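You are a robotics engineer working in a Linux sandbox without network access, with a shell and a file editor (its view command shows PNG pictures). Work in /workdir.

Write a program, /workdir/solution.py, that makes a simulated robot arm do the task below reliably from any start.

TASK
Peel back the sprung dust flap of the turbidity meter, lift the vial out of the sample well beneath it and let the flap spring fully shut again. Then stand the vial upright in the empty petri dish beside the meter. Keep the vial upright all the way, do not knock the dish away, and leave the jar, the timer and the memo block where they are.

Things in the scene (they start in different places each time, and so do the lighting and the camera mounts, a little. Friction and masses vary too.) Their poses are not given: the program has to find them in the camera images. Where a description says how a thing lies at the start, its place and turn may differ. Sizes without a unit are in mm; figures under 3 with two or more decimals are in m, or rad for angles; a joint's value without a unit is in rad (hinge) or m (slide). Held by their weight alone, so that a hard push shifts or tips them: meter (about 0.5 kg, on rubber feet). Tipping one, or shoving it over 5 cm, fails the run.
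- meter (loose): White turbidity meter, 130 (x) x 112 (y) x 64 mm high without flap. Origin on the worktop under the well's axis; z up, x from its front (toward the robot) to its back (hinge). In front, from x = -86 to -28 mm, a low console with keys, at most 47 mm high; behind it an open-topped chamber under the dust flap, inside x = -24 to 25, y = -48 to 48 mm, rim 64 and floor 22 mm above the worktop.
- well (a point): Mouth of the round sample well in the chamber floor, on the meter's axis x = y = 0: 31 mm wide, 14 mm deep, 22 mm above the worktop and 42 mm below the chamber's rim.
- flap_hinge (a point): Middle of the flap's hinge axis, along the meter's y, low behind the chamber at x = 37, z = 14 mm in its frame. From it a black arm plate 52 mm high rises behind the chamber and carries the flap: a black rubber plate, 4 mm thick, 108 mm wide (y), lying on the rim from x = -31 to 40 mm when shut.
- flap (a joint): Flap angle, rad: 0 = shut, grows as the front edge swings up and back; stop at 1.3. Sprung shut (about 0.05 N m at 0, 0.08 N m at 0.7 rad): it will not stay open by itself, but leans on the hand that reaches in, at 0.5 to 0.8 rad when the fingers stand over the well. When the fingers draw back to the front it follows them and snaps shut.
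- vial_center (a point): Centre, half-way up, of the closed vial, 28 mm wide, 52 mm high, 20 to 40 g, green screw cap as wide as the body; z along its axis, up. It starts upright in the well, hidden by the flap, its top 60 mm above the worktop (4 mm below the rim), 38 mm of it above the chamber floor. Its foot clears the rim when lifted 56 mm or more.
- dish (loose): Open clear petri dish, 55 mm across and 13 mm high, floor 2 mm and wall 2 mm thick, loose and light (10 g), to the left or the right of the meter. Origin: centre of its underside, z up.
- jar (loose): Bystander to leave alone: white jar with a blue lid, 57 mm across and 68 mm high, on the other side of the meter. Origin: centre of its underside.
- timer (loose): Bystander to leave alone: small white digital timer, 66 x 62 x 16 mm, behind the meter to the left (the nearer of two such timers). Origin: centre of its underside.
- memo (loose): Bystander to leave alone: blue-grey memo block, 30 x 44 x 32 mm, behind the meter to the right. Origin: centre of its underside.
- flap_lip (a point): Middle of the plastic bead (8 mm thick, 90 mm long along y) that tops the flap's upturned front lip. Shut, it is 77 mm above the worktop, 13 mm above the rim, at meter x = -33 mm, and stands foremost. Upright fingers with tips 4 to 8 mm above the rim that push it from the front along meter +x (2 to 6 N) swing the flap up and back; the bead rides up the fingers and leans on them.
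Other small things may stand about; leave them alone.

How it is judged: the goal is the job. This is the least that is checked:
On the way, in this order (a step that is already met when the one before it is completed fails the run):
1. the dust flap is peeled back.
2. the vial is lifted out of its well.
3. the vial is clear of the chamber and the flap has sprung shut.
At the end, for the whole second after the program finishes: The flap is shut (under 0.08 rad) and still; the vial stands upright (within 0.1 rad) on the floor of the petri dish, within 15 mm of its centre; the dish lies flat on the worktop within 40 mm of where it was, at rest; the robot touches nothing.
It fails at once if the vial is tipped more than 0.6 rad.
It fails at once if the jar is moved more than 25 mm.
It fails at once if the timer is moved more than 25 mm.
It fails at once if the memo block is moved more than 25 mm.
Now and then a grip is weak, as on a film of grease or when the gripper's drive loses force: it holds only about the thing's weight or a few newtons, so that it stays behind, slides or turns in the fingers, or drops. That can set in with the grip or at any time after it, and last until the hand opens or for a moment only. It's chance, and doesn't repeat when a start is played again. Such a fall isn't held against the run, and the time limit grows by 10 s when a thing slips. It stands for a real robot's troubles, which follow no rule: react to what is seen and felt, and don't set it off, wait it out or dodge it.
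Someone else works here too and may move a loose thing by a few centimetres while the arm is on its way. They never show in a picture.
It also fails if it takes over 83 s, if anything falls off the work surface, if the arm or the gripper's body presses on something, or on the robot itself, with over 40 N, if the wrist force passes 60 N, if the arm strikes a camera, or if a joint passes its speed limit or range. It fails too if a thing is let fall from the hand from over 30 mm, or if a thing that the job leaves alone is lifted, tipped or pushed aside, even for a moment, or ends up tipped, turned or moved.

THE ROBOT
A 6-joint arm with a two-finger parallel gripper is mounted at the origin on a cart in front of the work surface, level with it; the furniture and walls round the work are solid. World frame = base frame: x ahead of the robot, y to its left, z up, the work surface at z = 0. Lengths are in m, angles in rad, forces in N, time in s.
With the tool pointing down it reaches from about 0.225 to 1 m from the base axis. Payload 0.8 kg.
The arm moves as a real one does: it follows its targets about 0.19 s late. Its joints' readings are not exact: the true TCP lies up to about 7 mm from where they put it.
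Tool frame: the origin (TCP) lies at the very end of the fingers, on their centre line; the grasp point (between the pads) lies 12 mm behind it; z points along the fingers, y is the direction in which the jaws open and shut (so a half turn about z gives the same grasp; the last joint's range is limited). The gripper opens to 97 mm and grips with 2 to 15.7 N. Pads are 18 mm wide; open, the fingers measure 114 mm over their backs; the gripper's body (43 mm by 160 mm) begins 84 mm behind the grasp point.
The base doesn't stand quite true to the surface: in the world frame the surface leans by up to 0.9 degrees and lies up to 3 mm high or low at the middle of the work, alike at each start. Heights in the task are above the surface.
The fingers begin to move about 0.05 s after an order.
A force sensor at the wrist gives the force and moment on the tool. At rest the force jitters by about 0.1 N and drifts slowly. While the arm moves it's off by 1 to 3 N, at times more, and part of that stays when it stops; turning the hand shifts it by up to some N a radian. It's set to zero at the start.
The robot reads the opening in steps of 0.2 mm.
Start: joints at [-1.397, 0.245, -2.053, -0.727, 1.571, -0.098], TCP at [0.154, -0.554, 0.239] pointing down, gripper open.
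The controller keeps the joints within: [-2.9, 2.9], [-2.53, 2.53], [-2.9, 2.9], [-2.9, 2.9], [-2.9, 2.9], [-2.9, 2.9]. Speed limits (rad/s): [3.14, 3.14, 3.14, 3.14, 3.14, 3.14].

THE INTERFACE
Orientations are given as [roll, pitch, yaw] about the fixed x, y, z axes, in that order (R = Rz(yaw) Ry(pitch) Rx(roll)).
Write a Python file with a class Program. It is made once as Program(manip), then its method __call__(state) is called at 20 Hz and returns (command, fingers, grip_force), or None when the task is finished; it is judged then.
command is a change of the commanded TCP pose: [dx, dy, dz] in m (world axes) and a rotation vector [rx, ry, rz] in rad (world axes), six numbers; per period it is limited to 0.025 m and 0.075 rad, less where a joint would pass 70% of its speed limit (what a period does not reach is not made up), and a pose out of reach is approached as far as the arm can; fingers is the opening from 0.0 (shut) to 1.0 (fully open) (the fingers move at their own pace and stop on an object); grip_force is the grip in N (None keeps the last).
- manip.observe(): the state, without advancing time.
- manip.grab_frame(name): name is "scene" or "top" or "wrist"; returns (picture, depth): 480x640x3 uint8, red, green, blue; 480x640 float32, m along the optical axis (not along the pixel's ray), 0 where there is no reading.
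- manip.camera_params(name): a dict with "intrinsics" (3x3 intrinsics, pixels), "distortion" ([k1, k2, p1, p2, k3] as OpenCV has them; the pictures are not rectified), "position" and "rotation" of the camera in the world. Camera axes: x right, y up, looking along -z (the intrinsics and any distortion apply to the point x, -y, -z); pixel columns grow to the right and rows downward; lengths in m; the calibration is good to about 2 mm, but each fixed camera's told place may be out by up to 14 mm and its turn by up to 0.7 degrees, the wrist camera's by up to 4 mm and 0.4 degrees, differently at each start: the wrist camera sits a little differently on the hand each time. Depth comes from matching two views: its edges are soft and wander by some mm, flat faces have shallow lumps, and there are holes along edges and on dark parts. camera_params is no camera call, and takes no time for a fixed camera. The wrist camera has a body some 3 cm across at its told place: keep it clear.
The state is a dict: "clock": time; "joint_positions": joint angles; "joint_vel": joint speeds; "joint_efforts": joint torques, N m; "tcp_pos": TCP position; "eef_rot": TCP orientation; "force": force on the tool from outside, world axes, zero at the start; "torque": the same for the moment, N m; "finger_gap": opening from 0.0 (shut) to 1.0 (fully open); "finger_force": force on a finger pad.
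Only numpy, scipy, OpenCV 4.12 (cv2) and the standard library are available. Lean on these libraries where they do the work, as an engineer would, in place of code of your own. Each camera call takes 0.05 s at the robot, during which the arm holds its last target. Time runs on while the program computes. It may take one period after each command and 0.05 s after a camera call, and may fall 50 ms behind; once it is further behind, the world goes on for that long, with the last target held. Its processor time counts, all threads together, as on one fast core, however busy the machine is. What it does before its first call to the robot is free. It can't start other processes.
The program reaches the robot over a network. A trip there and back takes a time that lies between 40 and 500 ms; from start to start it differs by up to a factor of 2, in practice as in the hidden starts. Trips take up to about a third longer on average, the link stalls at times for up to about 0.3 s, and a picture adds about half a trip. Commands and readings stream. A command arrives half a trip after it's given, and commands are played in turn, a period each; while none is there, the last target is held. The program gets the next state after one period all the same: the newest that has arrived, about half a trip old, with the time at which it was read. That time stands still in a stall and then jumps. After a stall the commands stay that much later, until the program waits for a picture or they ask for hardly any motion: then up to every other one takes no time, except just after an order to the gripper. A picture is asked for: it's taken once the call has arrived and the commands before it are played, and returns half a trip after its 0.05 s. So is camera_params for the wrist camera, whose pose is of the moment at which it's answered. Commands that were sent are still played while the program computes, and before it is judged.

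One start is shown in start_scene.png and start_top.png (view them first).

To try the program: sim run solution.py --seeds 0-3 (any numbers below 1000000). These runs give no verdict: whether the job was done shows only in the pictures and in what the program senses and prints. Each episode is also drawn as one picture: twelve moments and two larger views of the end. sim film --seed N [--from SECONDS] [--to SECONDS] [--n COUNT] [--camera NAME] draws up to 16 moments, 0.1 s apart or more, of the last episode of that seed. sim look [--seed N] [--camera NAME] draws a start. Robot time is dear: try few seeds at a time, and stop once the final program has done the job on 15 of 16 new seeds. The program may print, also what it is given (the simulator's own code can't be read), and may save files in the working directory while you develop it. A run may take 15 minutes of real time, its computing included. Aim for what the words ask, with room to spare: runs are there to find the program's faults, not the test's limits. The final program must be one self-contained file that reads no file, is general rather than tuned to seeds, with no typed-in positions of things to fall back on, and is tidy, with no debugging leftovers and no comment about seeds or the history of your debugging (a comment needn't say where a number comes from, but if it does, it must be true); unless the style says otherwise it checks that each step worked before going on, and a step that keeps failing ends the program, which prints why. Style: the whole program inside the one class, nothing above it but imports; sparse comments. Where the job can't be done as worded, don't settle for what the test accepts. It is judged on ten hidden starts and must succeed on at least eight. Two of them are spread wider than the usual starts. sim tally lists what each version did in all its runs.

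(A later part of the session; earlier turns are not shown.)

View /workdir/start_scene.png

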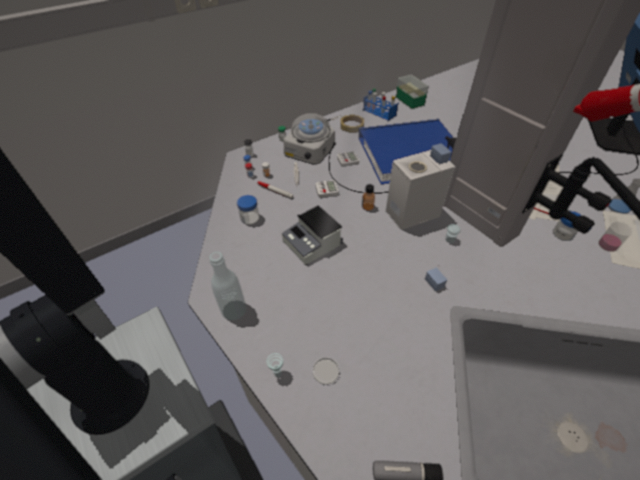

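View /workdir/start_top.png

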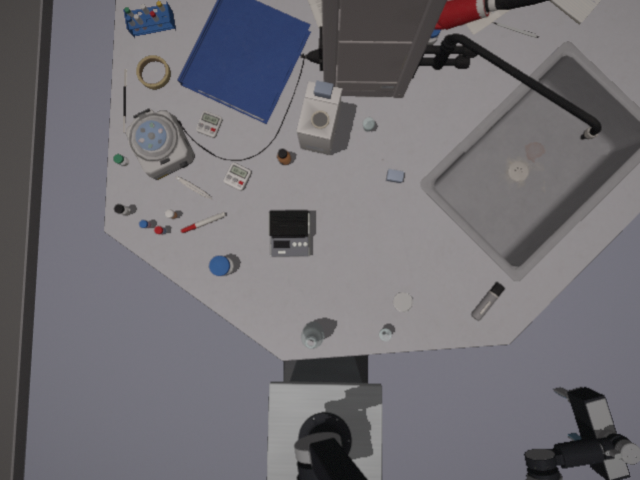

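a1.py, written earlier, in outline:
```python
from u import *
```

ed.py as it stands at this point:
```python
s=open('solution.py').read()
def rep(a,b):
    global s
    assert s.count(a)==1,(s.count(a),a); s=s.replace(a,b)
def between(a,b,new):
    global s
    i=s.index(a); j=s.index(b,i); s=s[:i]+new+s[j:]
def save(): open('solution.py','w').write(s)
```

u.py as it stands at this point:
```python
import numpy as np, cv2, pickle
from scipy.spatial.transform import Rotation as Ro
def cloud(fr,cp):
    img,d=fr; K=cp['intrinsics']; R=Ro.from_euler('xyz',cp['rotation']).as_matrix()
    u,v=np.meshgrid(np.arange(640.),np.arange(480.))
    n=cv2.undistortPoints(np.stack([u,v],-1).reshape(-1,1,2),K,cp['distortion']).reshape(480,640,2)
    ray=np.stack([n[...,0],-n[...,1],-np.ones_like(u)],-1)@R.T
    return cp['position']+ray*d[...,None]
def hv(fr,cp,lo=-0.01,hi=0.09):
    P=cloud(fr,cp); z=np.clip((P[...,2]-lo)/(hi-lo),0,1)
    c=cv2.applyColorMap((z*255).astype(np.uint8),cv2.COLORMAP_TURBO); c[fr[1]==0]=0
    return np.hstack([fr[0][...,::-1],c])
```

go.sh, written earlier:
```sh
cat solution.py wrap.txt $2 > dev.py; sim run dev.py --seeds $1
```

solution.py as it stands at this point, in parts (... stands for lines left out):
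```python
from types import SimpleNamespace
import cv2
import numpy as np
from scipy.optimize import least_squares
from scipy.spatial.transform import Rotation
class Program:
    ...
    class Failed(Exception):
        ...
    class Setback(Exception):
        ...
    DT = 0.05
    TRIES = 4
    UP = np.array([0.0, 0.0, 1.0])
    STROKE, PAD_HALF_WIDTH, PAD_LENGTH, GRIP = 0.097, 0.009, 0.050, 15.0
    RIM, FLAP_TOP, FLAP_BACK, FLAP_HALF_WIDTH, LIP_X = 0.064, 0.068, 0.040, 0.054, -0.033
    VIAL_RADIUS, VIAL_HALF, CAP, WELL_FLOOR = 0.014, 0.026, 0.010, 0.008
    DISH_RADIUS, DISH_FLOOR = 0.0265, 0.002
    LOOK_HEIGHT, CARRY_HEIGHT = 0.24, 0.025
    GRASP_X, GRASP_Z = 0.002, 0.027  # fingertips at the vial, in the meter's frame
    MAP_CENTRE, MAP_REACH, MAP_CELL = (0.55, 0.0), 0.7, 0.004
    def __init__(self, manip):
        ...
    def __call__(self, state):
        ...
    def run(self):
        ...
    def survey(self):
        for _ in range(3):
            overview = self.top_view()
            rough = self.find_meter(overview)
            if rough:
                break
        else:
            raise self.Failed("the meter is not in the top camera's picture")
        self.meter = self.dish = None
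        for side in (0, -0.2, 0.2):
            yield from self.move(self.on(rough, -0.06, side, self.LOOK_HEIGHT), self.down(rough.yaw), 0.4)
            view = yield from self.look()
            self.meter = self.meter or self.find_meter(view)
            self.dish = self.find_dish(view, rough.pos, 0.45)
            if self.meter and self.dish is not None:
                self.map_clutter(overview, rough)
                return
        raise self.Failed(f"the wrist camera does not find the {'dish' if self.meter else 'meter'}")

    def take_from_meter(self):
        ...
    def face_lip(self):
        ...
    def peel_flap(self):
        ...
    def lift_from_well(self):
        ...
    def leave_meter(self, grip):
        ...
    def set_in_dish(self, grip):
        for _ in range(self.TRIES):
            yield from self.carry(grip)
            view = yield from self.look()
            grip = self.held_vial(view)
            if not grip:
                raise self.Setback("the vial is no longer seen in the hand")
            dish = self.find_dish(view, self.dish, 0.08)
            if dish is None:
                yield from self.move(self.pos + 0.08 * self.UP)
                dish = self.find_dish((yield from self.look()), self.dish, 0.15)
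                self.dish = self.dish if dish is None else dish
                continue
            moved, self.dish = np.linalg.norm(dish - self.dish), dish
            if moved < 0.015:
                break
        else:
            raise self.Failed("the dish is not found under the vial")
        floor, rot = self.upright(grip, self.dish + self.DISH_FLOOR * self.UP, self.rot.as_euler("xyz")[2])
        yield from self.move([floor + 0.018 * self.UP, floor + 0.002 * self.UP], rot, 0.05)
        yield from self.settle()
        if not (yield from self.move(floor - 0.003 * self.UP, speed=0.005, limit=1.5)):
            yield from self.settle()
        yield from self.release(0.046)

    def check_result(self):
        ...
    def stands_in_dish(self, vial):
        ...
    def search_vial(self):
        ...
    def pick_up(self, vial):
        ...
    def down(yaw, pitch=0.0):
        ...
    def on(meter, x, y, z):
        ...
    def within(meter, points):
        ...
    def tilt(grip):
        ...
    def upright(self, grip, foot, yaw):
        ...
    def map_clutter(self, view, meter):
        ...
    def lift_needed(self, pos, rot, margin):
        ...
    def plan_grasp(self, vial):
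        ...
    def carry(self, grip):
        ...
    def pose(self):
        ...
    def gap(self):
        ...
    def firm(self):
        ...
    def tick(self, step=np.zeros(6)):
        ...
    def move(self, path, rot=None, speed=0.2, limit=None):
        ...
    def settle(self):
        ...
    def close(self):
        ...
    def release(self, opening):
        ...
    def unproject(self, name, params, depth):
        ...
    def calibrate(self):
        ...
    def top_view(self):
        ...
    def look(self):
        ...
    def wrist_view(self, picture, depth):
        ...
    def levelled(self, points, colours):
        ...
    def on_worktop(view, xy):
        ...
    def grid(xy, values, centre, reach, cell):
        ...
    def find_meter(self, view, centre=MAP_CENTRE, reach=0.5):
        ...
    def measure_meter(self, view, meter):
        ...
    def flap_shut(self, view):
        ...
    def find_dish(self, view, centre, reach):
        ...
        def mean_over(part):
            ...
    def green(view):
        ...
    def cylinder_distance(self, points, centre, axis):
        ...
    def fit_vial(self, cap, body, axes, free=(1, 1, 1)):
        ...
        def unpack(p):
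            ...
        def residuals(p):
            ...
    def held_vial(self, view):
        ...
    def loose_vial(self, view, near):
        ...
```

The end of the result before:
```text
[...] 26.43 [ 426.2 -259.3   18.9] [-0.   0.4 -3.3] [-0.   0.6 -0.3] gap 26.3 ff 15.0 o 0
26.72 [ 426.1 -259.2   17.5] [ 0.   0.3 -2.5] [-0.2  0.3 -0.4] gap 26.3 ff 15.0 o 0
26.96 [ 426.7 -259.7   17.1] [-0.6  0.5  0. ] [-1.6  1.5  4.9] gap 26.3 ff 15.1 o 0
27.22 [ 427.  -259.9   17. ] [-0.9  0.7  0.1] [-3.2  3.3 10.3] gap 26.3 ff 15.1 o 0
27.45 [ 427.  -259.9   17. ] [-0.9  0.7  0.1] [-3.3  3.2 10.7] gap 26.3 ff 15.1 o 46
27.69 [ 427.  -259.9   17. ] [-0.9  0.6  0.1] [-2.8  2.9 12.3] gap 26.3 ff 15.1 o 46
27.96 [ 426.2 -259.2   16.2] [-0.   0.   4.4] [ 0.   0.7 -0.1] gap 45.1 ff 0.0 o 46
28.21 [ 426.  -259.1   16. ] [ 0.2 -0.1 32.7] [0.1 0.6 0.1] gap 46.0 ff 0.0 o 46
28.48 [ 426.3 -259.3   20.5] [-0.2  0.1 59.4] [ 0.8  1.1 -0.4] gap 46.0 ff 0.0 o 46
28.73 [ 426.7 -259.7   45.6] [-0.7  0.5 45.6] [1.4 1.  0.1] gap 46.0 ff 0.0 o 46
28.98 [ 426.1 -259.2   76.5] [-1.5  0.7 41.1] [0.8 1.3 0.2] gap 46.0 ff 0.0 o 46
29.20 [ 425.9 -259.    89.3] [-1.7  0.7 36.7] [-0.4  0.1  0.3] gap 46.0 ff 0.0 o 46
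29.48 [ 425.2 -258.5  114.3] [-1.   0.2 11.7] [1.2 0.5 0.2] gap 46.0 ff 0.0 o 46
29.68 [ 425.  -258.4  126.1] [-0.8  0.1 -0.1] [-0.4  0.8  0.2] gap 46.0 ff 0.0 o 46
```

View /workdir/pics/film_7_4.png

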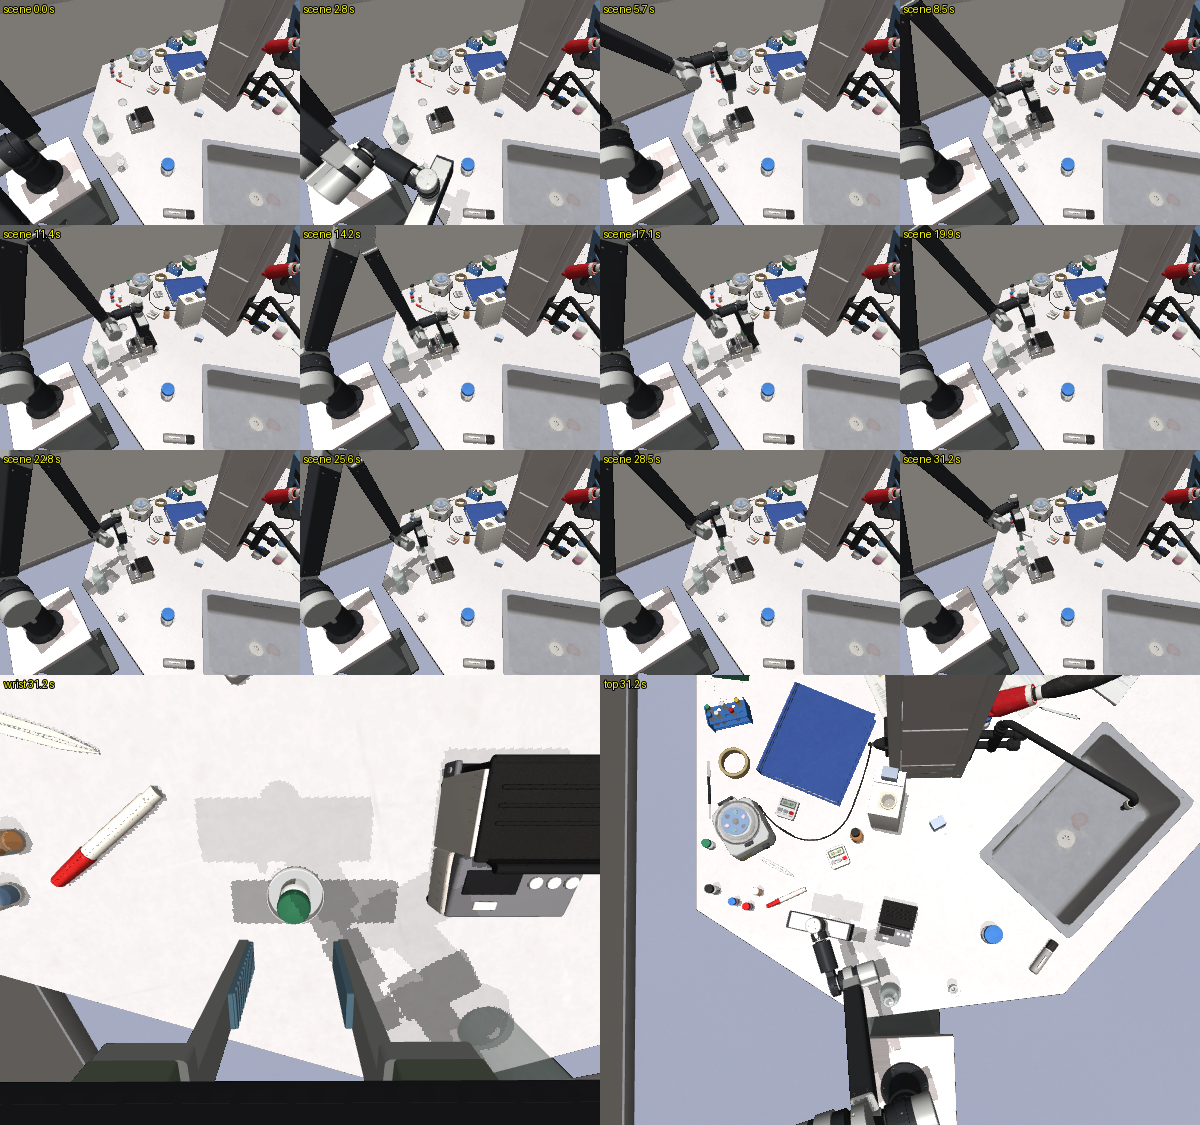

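```bash
cd /workdir; cat > a4.py <<'E'
from a1 import *
o=pickle.load(open('d/s0.pkl','rb')); st=o['st']
P=cloud(*o['top'])[o['top'][0][1]>0]; Q=Ro.from_euler('z',1.397).apply(P-st['tcp_pos'])*1000
Q=Q[(abs(Q[:,1])<200)&(Q[:,2]>-20)]
def pl(a,b,lo,hi):
    S=2.2;W,H=int((hi[0]-lo[0])*S),int((hi[1]-lo[1])*S); im=np.full((H,W,3),255,np.uint8)
    for x in range(lo[0],hi[0],50): cv2.line(im,(int((x-lo[0])*S),0),(int((x-lo[0])*S),H),(200,200,200)); cv2.putText(im,str(x),(int((x-lo[0])*S),12),0,.4,(255,0,0))
    for y in range(lo[1],hi[1],50): cv2.line(im,(0,int((hi[1]-y)*S)),(W,int((hi[1]-y)*S)),(200,200,200)); cv2.putText(im,str(y),(0,int((hi[1]-y)*S)),0,.4,(255,0,0))
    for x,y in zip(a,b): cv2.circle(im,(int((x-lo[0])*S),int((hi[1]-y)*S)),1,(0,0,0))
    return im
cv2.imwrite('m.png',np.vstack([pl(Q[:,0],Q[:,2],(-350,0),(150,400)),pl(Q[:,0],Q[:,1],(-350,-150),(150,150))]))
E
python3 a4.py; sim film --seed 4 --from 14 --to 26 --n 4 --camera scene
```

View /workdir/m.png

```text
picture: /workdir/pics/part_0_4.png
```

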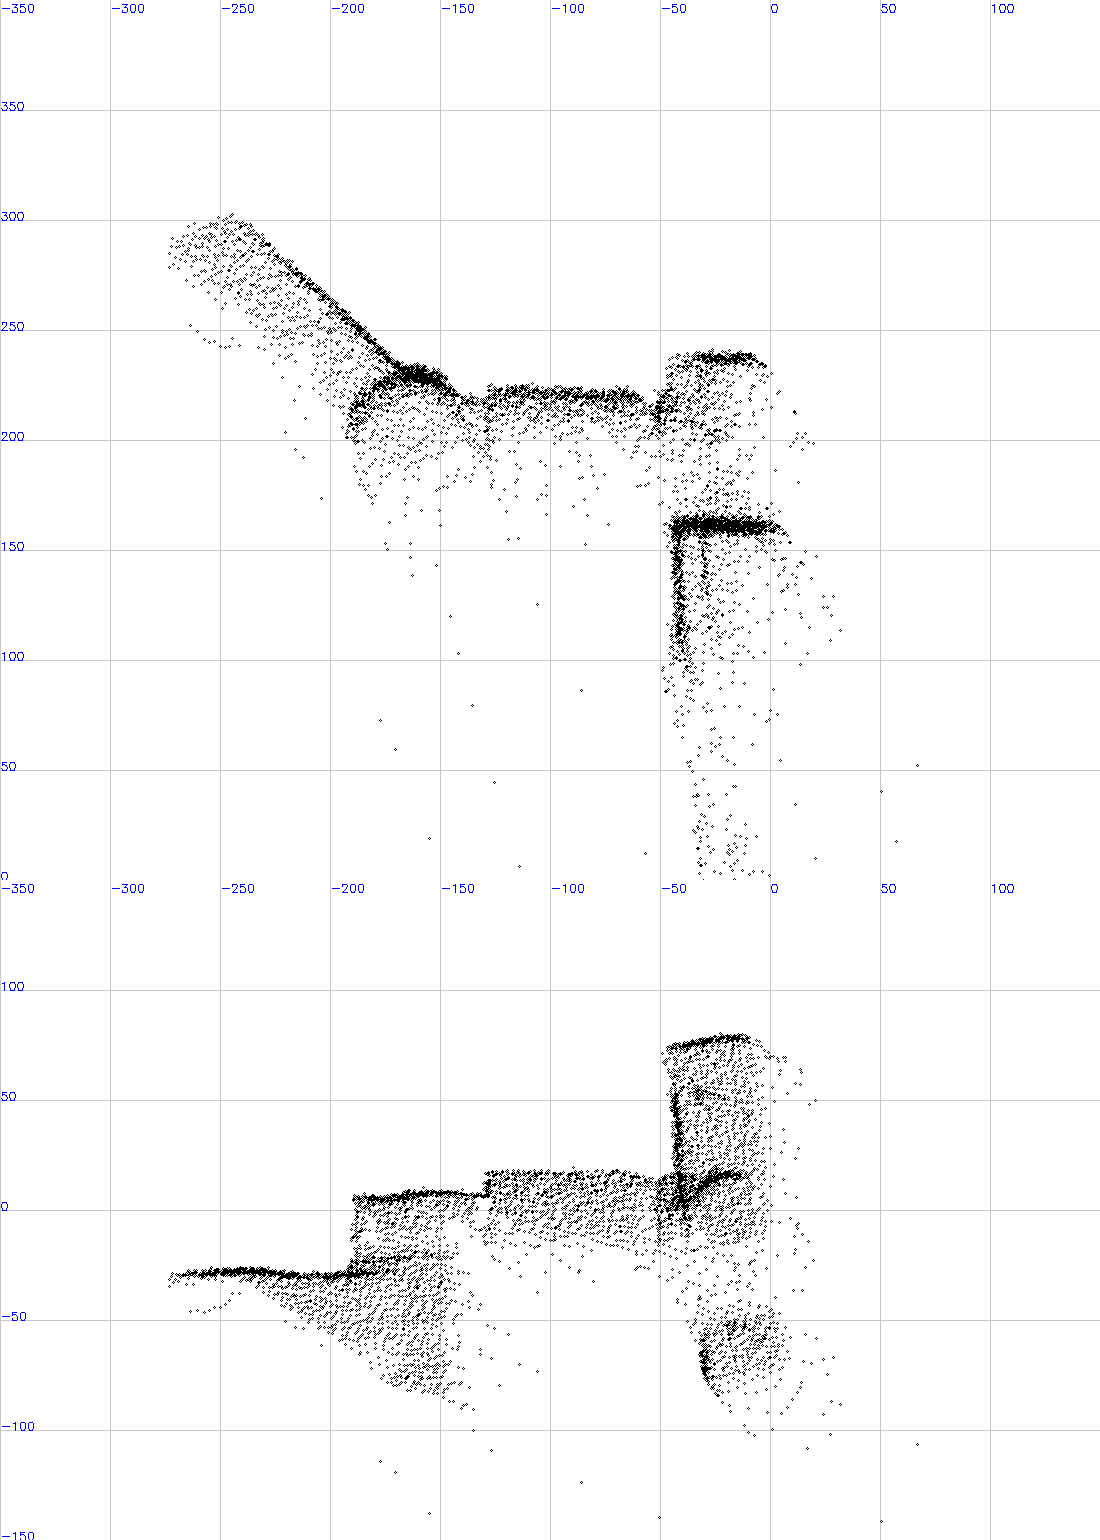

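```bash
cd /workdir; rm pics/look_*; for s in $(seq 7 36); do sim look --seed $s --camera top; done | awk '{print $2}' > l.txt; python3 -c "
import cv2,numpy as np
im=[cv2.imread(f.strip())[140:380,160:480].copy() for f in open('l.txt')]
for i,x in enumerate(im): cv2.putText(x,str(i+7),(5,230),0,.7,(0,0,255),2)
cv2.imwrite('m.png',np.vstack([np.hstack(im[i:i+6]) for i in range(0,30,6)]))"
```

View /workdir/m.png

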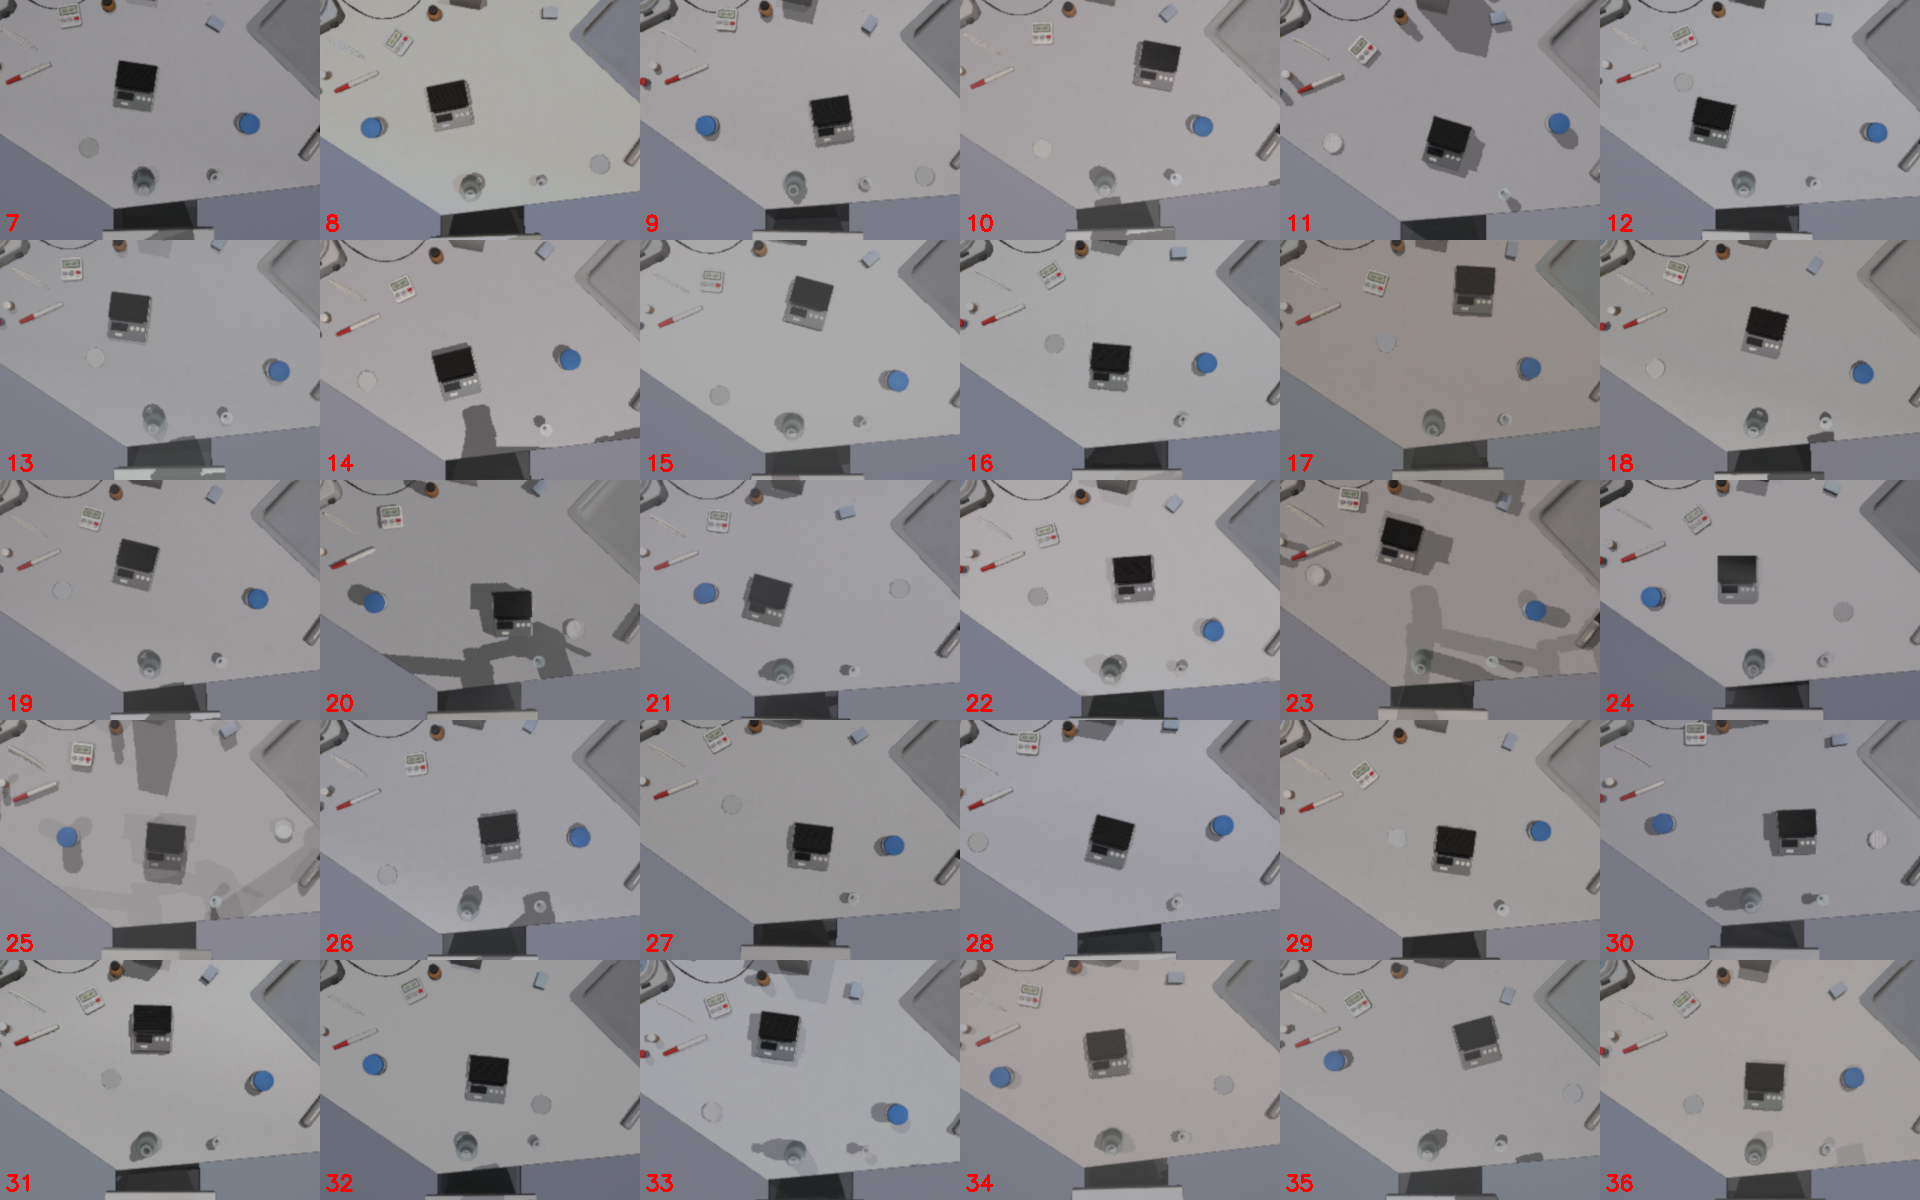

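```bash
cd /workdir; cat > e2.py <<'E'
from ed import *
rep("self.find_dish(view, rough.pos, 0.45)","self.find_dish(view, rough.pos, 0.55)")
rep("floor + 0.002 * self.UP], rot, 0.05)","floor + 0.001 * self.UP], rot, 0.05)")
rep('''        if not (yield from self.move(floor - 0.003 * self.UP, speed=0.005, limit=1.5)):
            yield from self.settle()
''','''        if self.state["force"][2] < unloaded + 1.5:
            yield from self.move(floor - 0.0015 * self.UP, speed=0.005, limit=1.5)
            yield from self.settle()
''')
rep('''        yield from self.move([floor + 0.018''','''        unloaded = self.state["force"][2]
        yield from self.move([floor + 0.018''')
save()
E
python3 e2.py; cat > x1.txt <<'E'
    def release(s, o):
        for n in ('scene','top'): s.manip.camera_params(n); s.manip.grab_frame(n)
        yield from super().release(o)
E
sh go.sh 7 x1.txt; cat > a5.py <<'E'
from u import *
rec,log=pickle.load(open('d/r005.pkl','rb'))
def pl(a,b,lo,hi):
    S=2.6;W,H=int((hi[0]-lo[0])*S),int((hi[1]-lo[1])*S); im=np.full((H,W,3),255,np.uint8)
    for x in range(lo[0],hi[0],25): cv2.line(im,(int((x-lo[0])*S),0),(int((x-lo[0])*S),H),(200,200,200)); cv2.putText(im,str(x),(int((x-lo[0])*S),12),0,.4,(255,0,0))
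    for y in range(lo[1],hi[1],25): cv2.line(im,(0,int((hi[1]-y)*S)),(W,int((hi[1]-y)*S)),(200,200,200)); cv2.putText(im,str(y),(0,int((hi[1]-y)*S)),0,.4,(255,0,0))
    for x,y in zip(a,b): cv2.circle(im,(int((x-lo[0])*S),int((hi[1]-y)*S)),1,(0,0,0))
    return im
rows=[]
for n in ('scene','top'):
    f=[r for r in rec if r[0]=='fr' and r[1]==n][-1]; cp=[r[2] for r in rec if r[0]=='cp' and r[1]==n][-1]; st=f[3]
    P=cloud(f[2],cp)[f[2][1]>0]; Q=Ro.from_euler('z',-st['joint_positions'][0]).apply(P-st['tcp_pos'])*1000
    Q=Q[(abs(Q[:,1]+30)<130)&(Q[:,0]>-250)&(Q[:,0]<120)&(Q[:,2]<280)]; print(st['tcp_pos'],st['joint_positions'])
    H=Q[Q[:,2]>110]
    rows.append(np.hstack([pl(Q[:,0],Q[:,2],(-250,-25),(100,275)),pl(H[:,0],H[:,1],(-250,-175),(100,125))]))
cv2.imwrite('m.png',np.vstack(rows))
E
python3 a5.py
```

View /workdir/m.png

```text
seed 7: ran (31.64 s, 1.42 s of it while the program computed)
  peaks (forces smoothed over 0.04 s; joint_speed as a share of its limit): {'wrist_N': 3.16, 'joint_speed': 0.3}
  printed:
    d/r005.pkl
    cal [-0.0003 -0.0009 -0.0031] 153 trip 0.26
    meter score 1.94 -0.16 [0.582 0.056]
    meter score 1.92 -0.16 [0.578 0.052]
    dish score [0.658 0.928 0.27  0.137 0.7   0.973 0.388 0.192] 468
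    meter score 1.75 -0.16 [0.578 0.052]
      meter fit [-0.0007  0.1068  0.5813  0.0501 -0.004  -0.1807]
      meter fit [-0.0009  0.1064  0.5816  0.05   -0.0041 -0.1777]
      vial [-0.0011 -0.     -0.0066] [ 0.028  0.    -1.   ] 0.98 142 139
    flap 44179 [0.068  0.0686 0.0693]
      vial [-0.0013  0.     -0.0066] [ 0.018 -0.    -1.   ] 1.0 142 182
    carry [-0.178 -0.178  0.   ]
      vial [-0.0014 -0.     -0.0067] [ 0.014  0.    -1.   ] 0.99 146 197
    dish score [0.495 0.774 0.278 0.097 0.608 0.182 0.391 0.191] 735
    dish score [0.455 0.846 0.391 0.109 0.908 0.177 0.389 0.191] 566
      vial [0.3917 0.19   0.0229] [0.006 0.005 1.   ] 0.99 141 157
    result [ 0.9 -1.1 -0.3] 0.008
    Done: the vial stands in the dish and the flap is shut.
seed 7 drawn, picture: /workdir/pics/film_8_7.png
1 run
[0.3928273  0.19011457 0.01505053] [ 0.32160921  0.65487917 -2.52084508 -1.60686627  1.56945479  0.49933233]
[0.39284049 0.19010425 0.01504649] [ 0.32157812  0.65490826 -2.52084033 -1.60691973  1.56945242  0.49931562]
```

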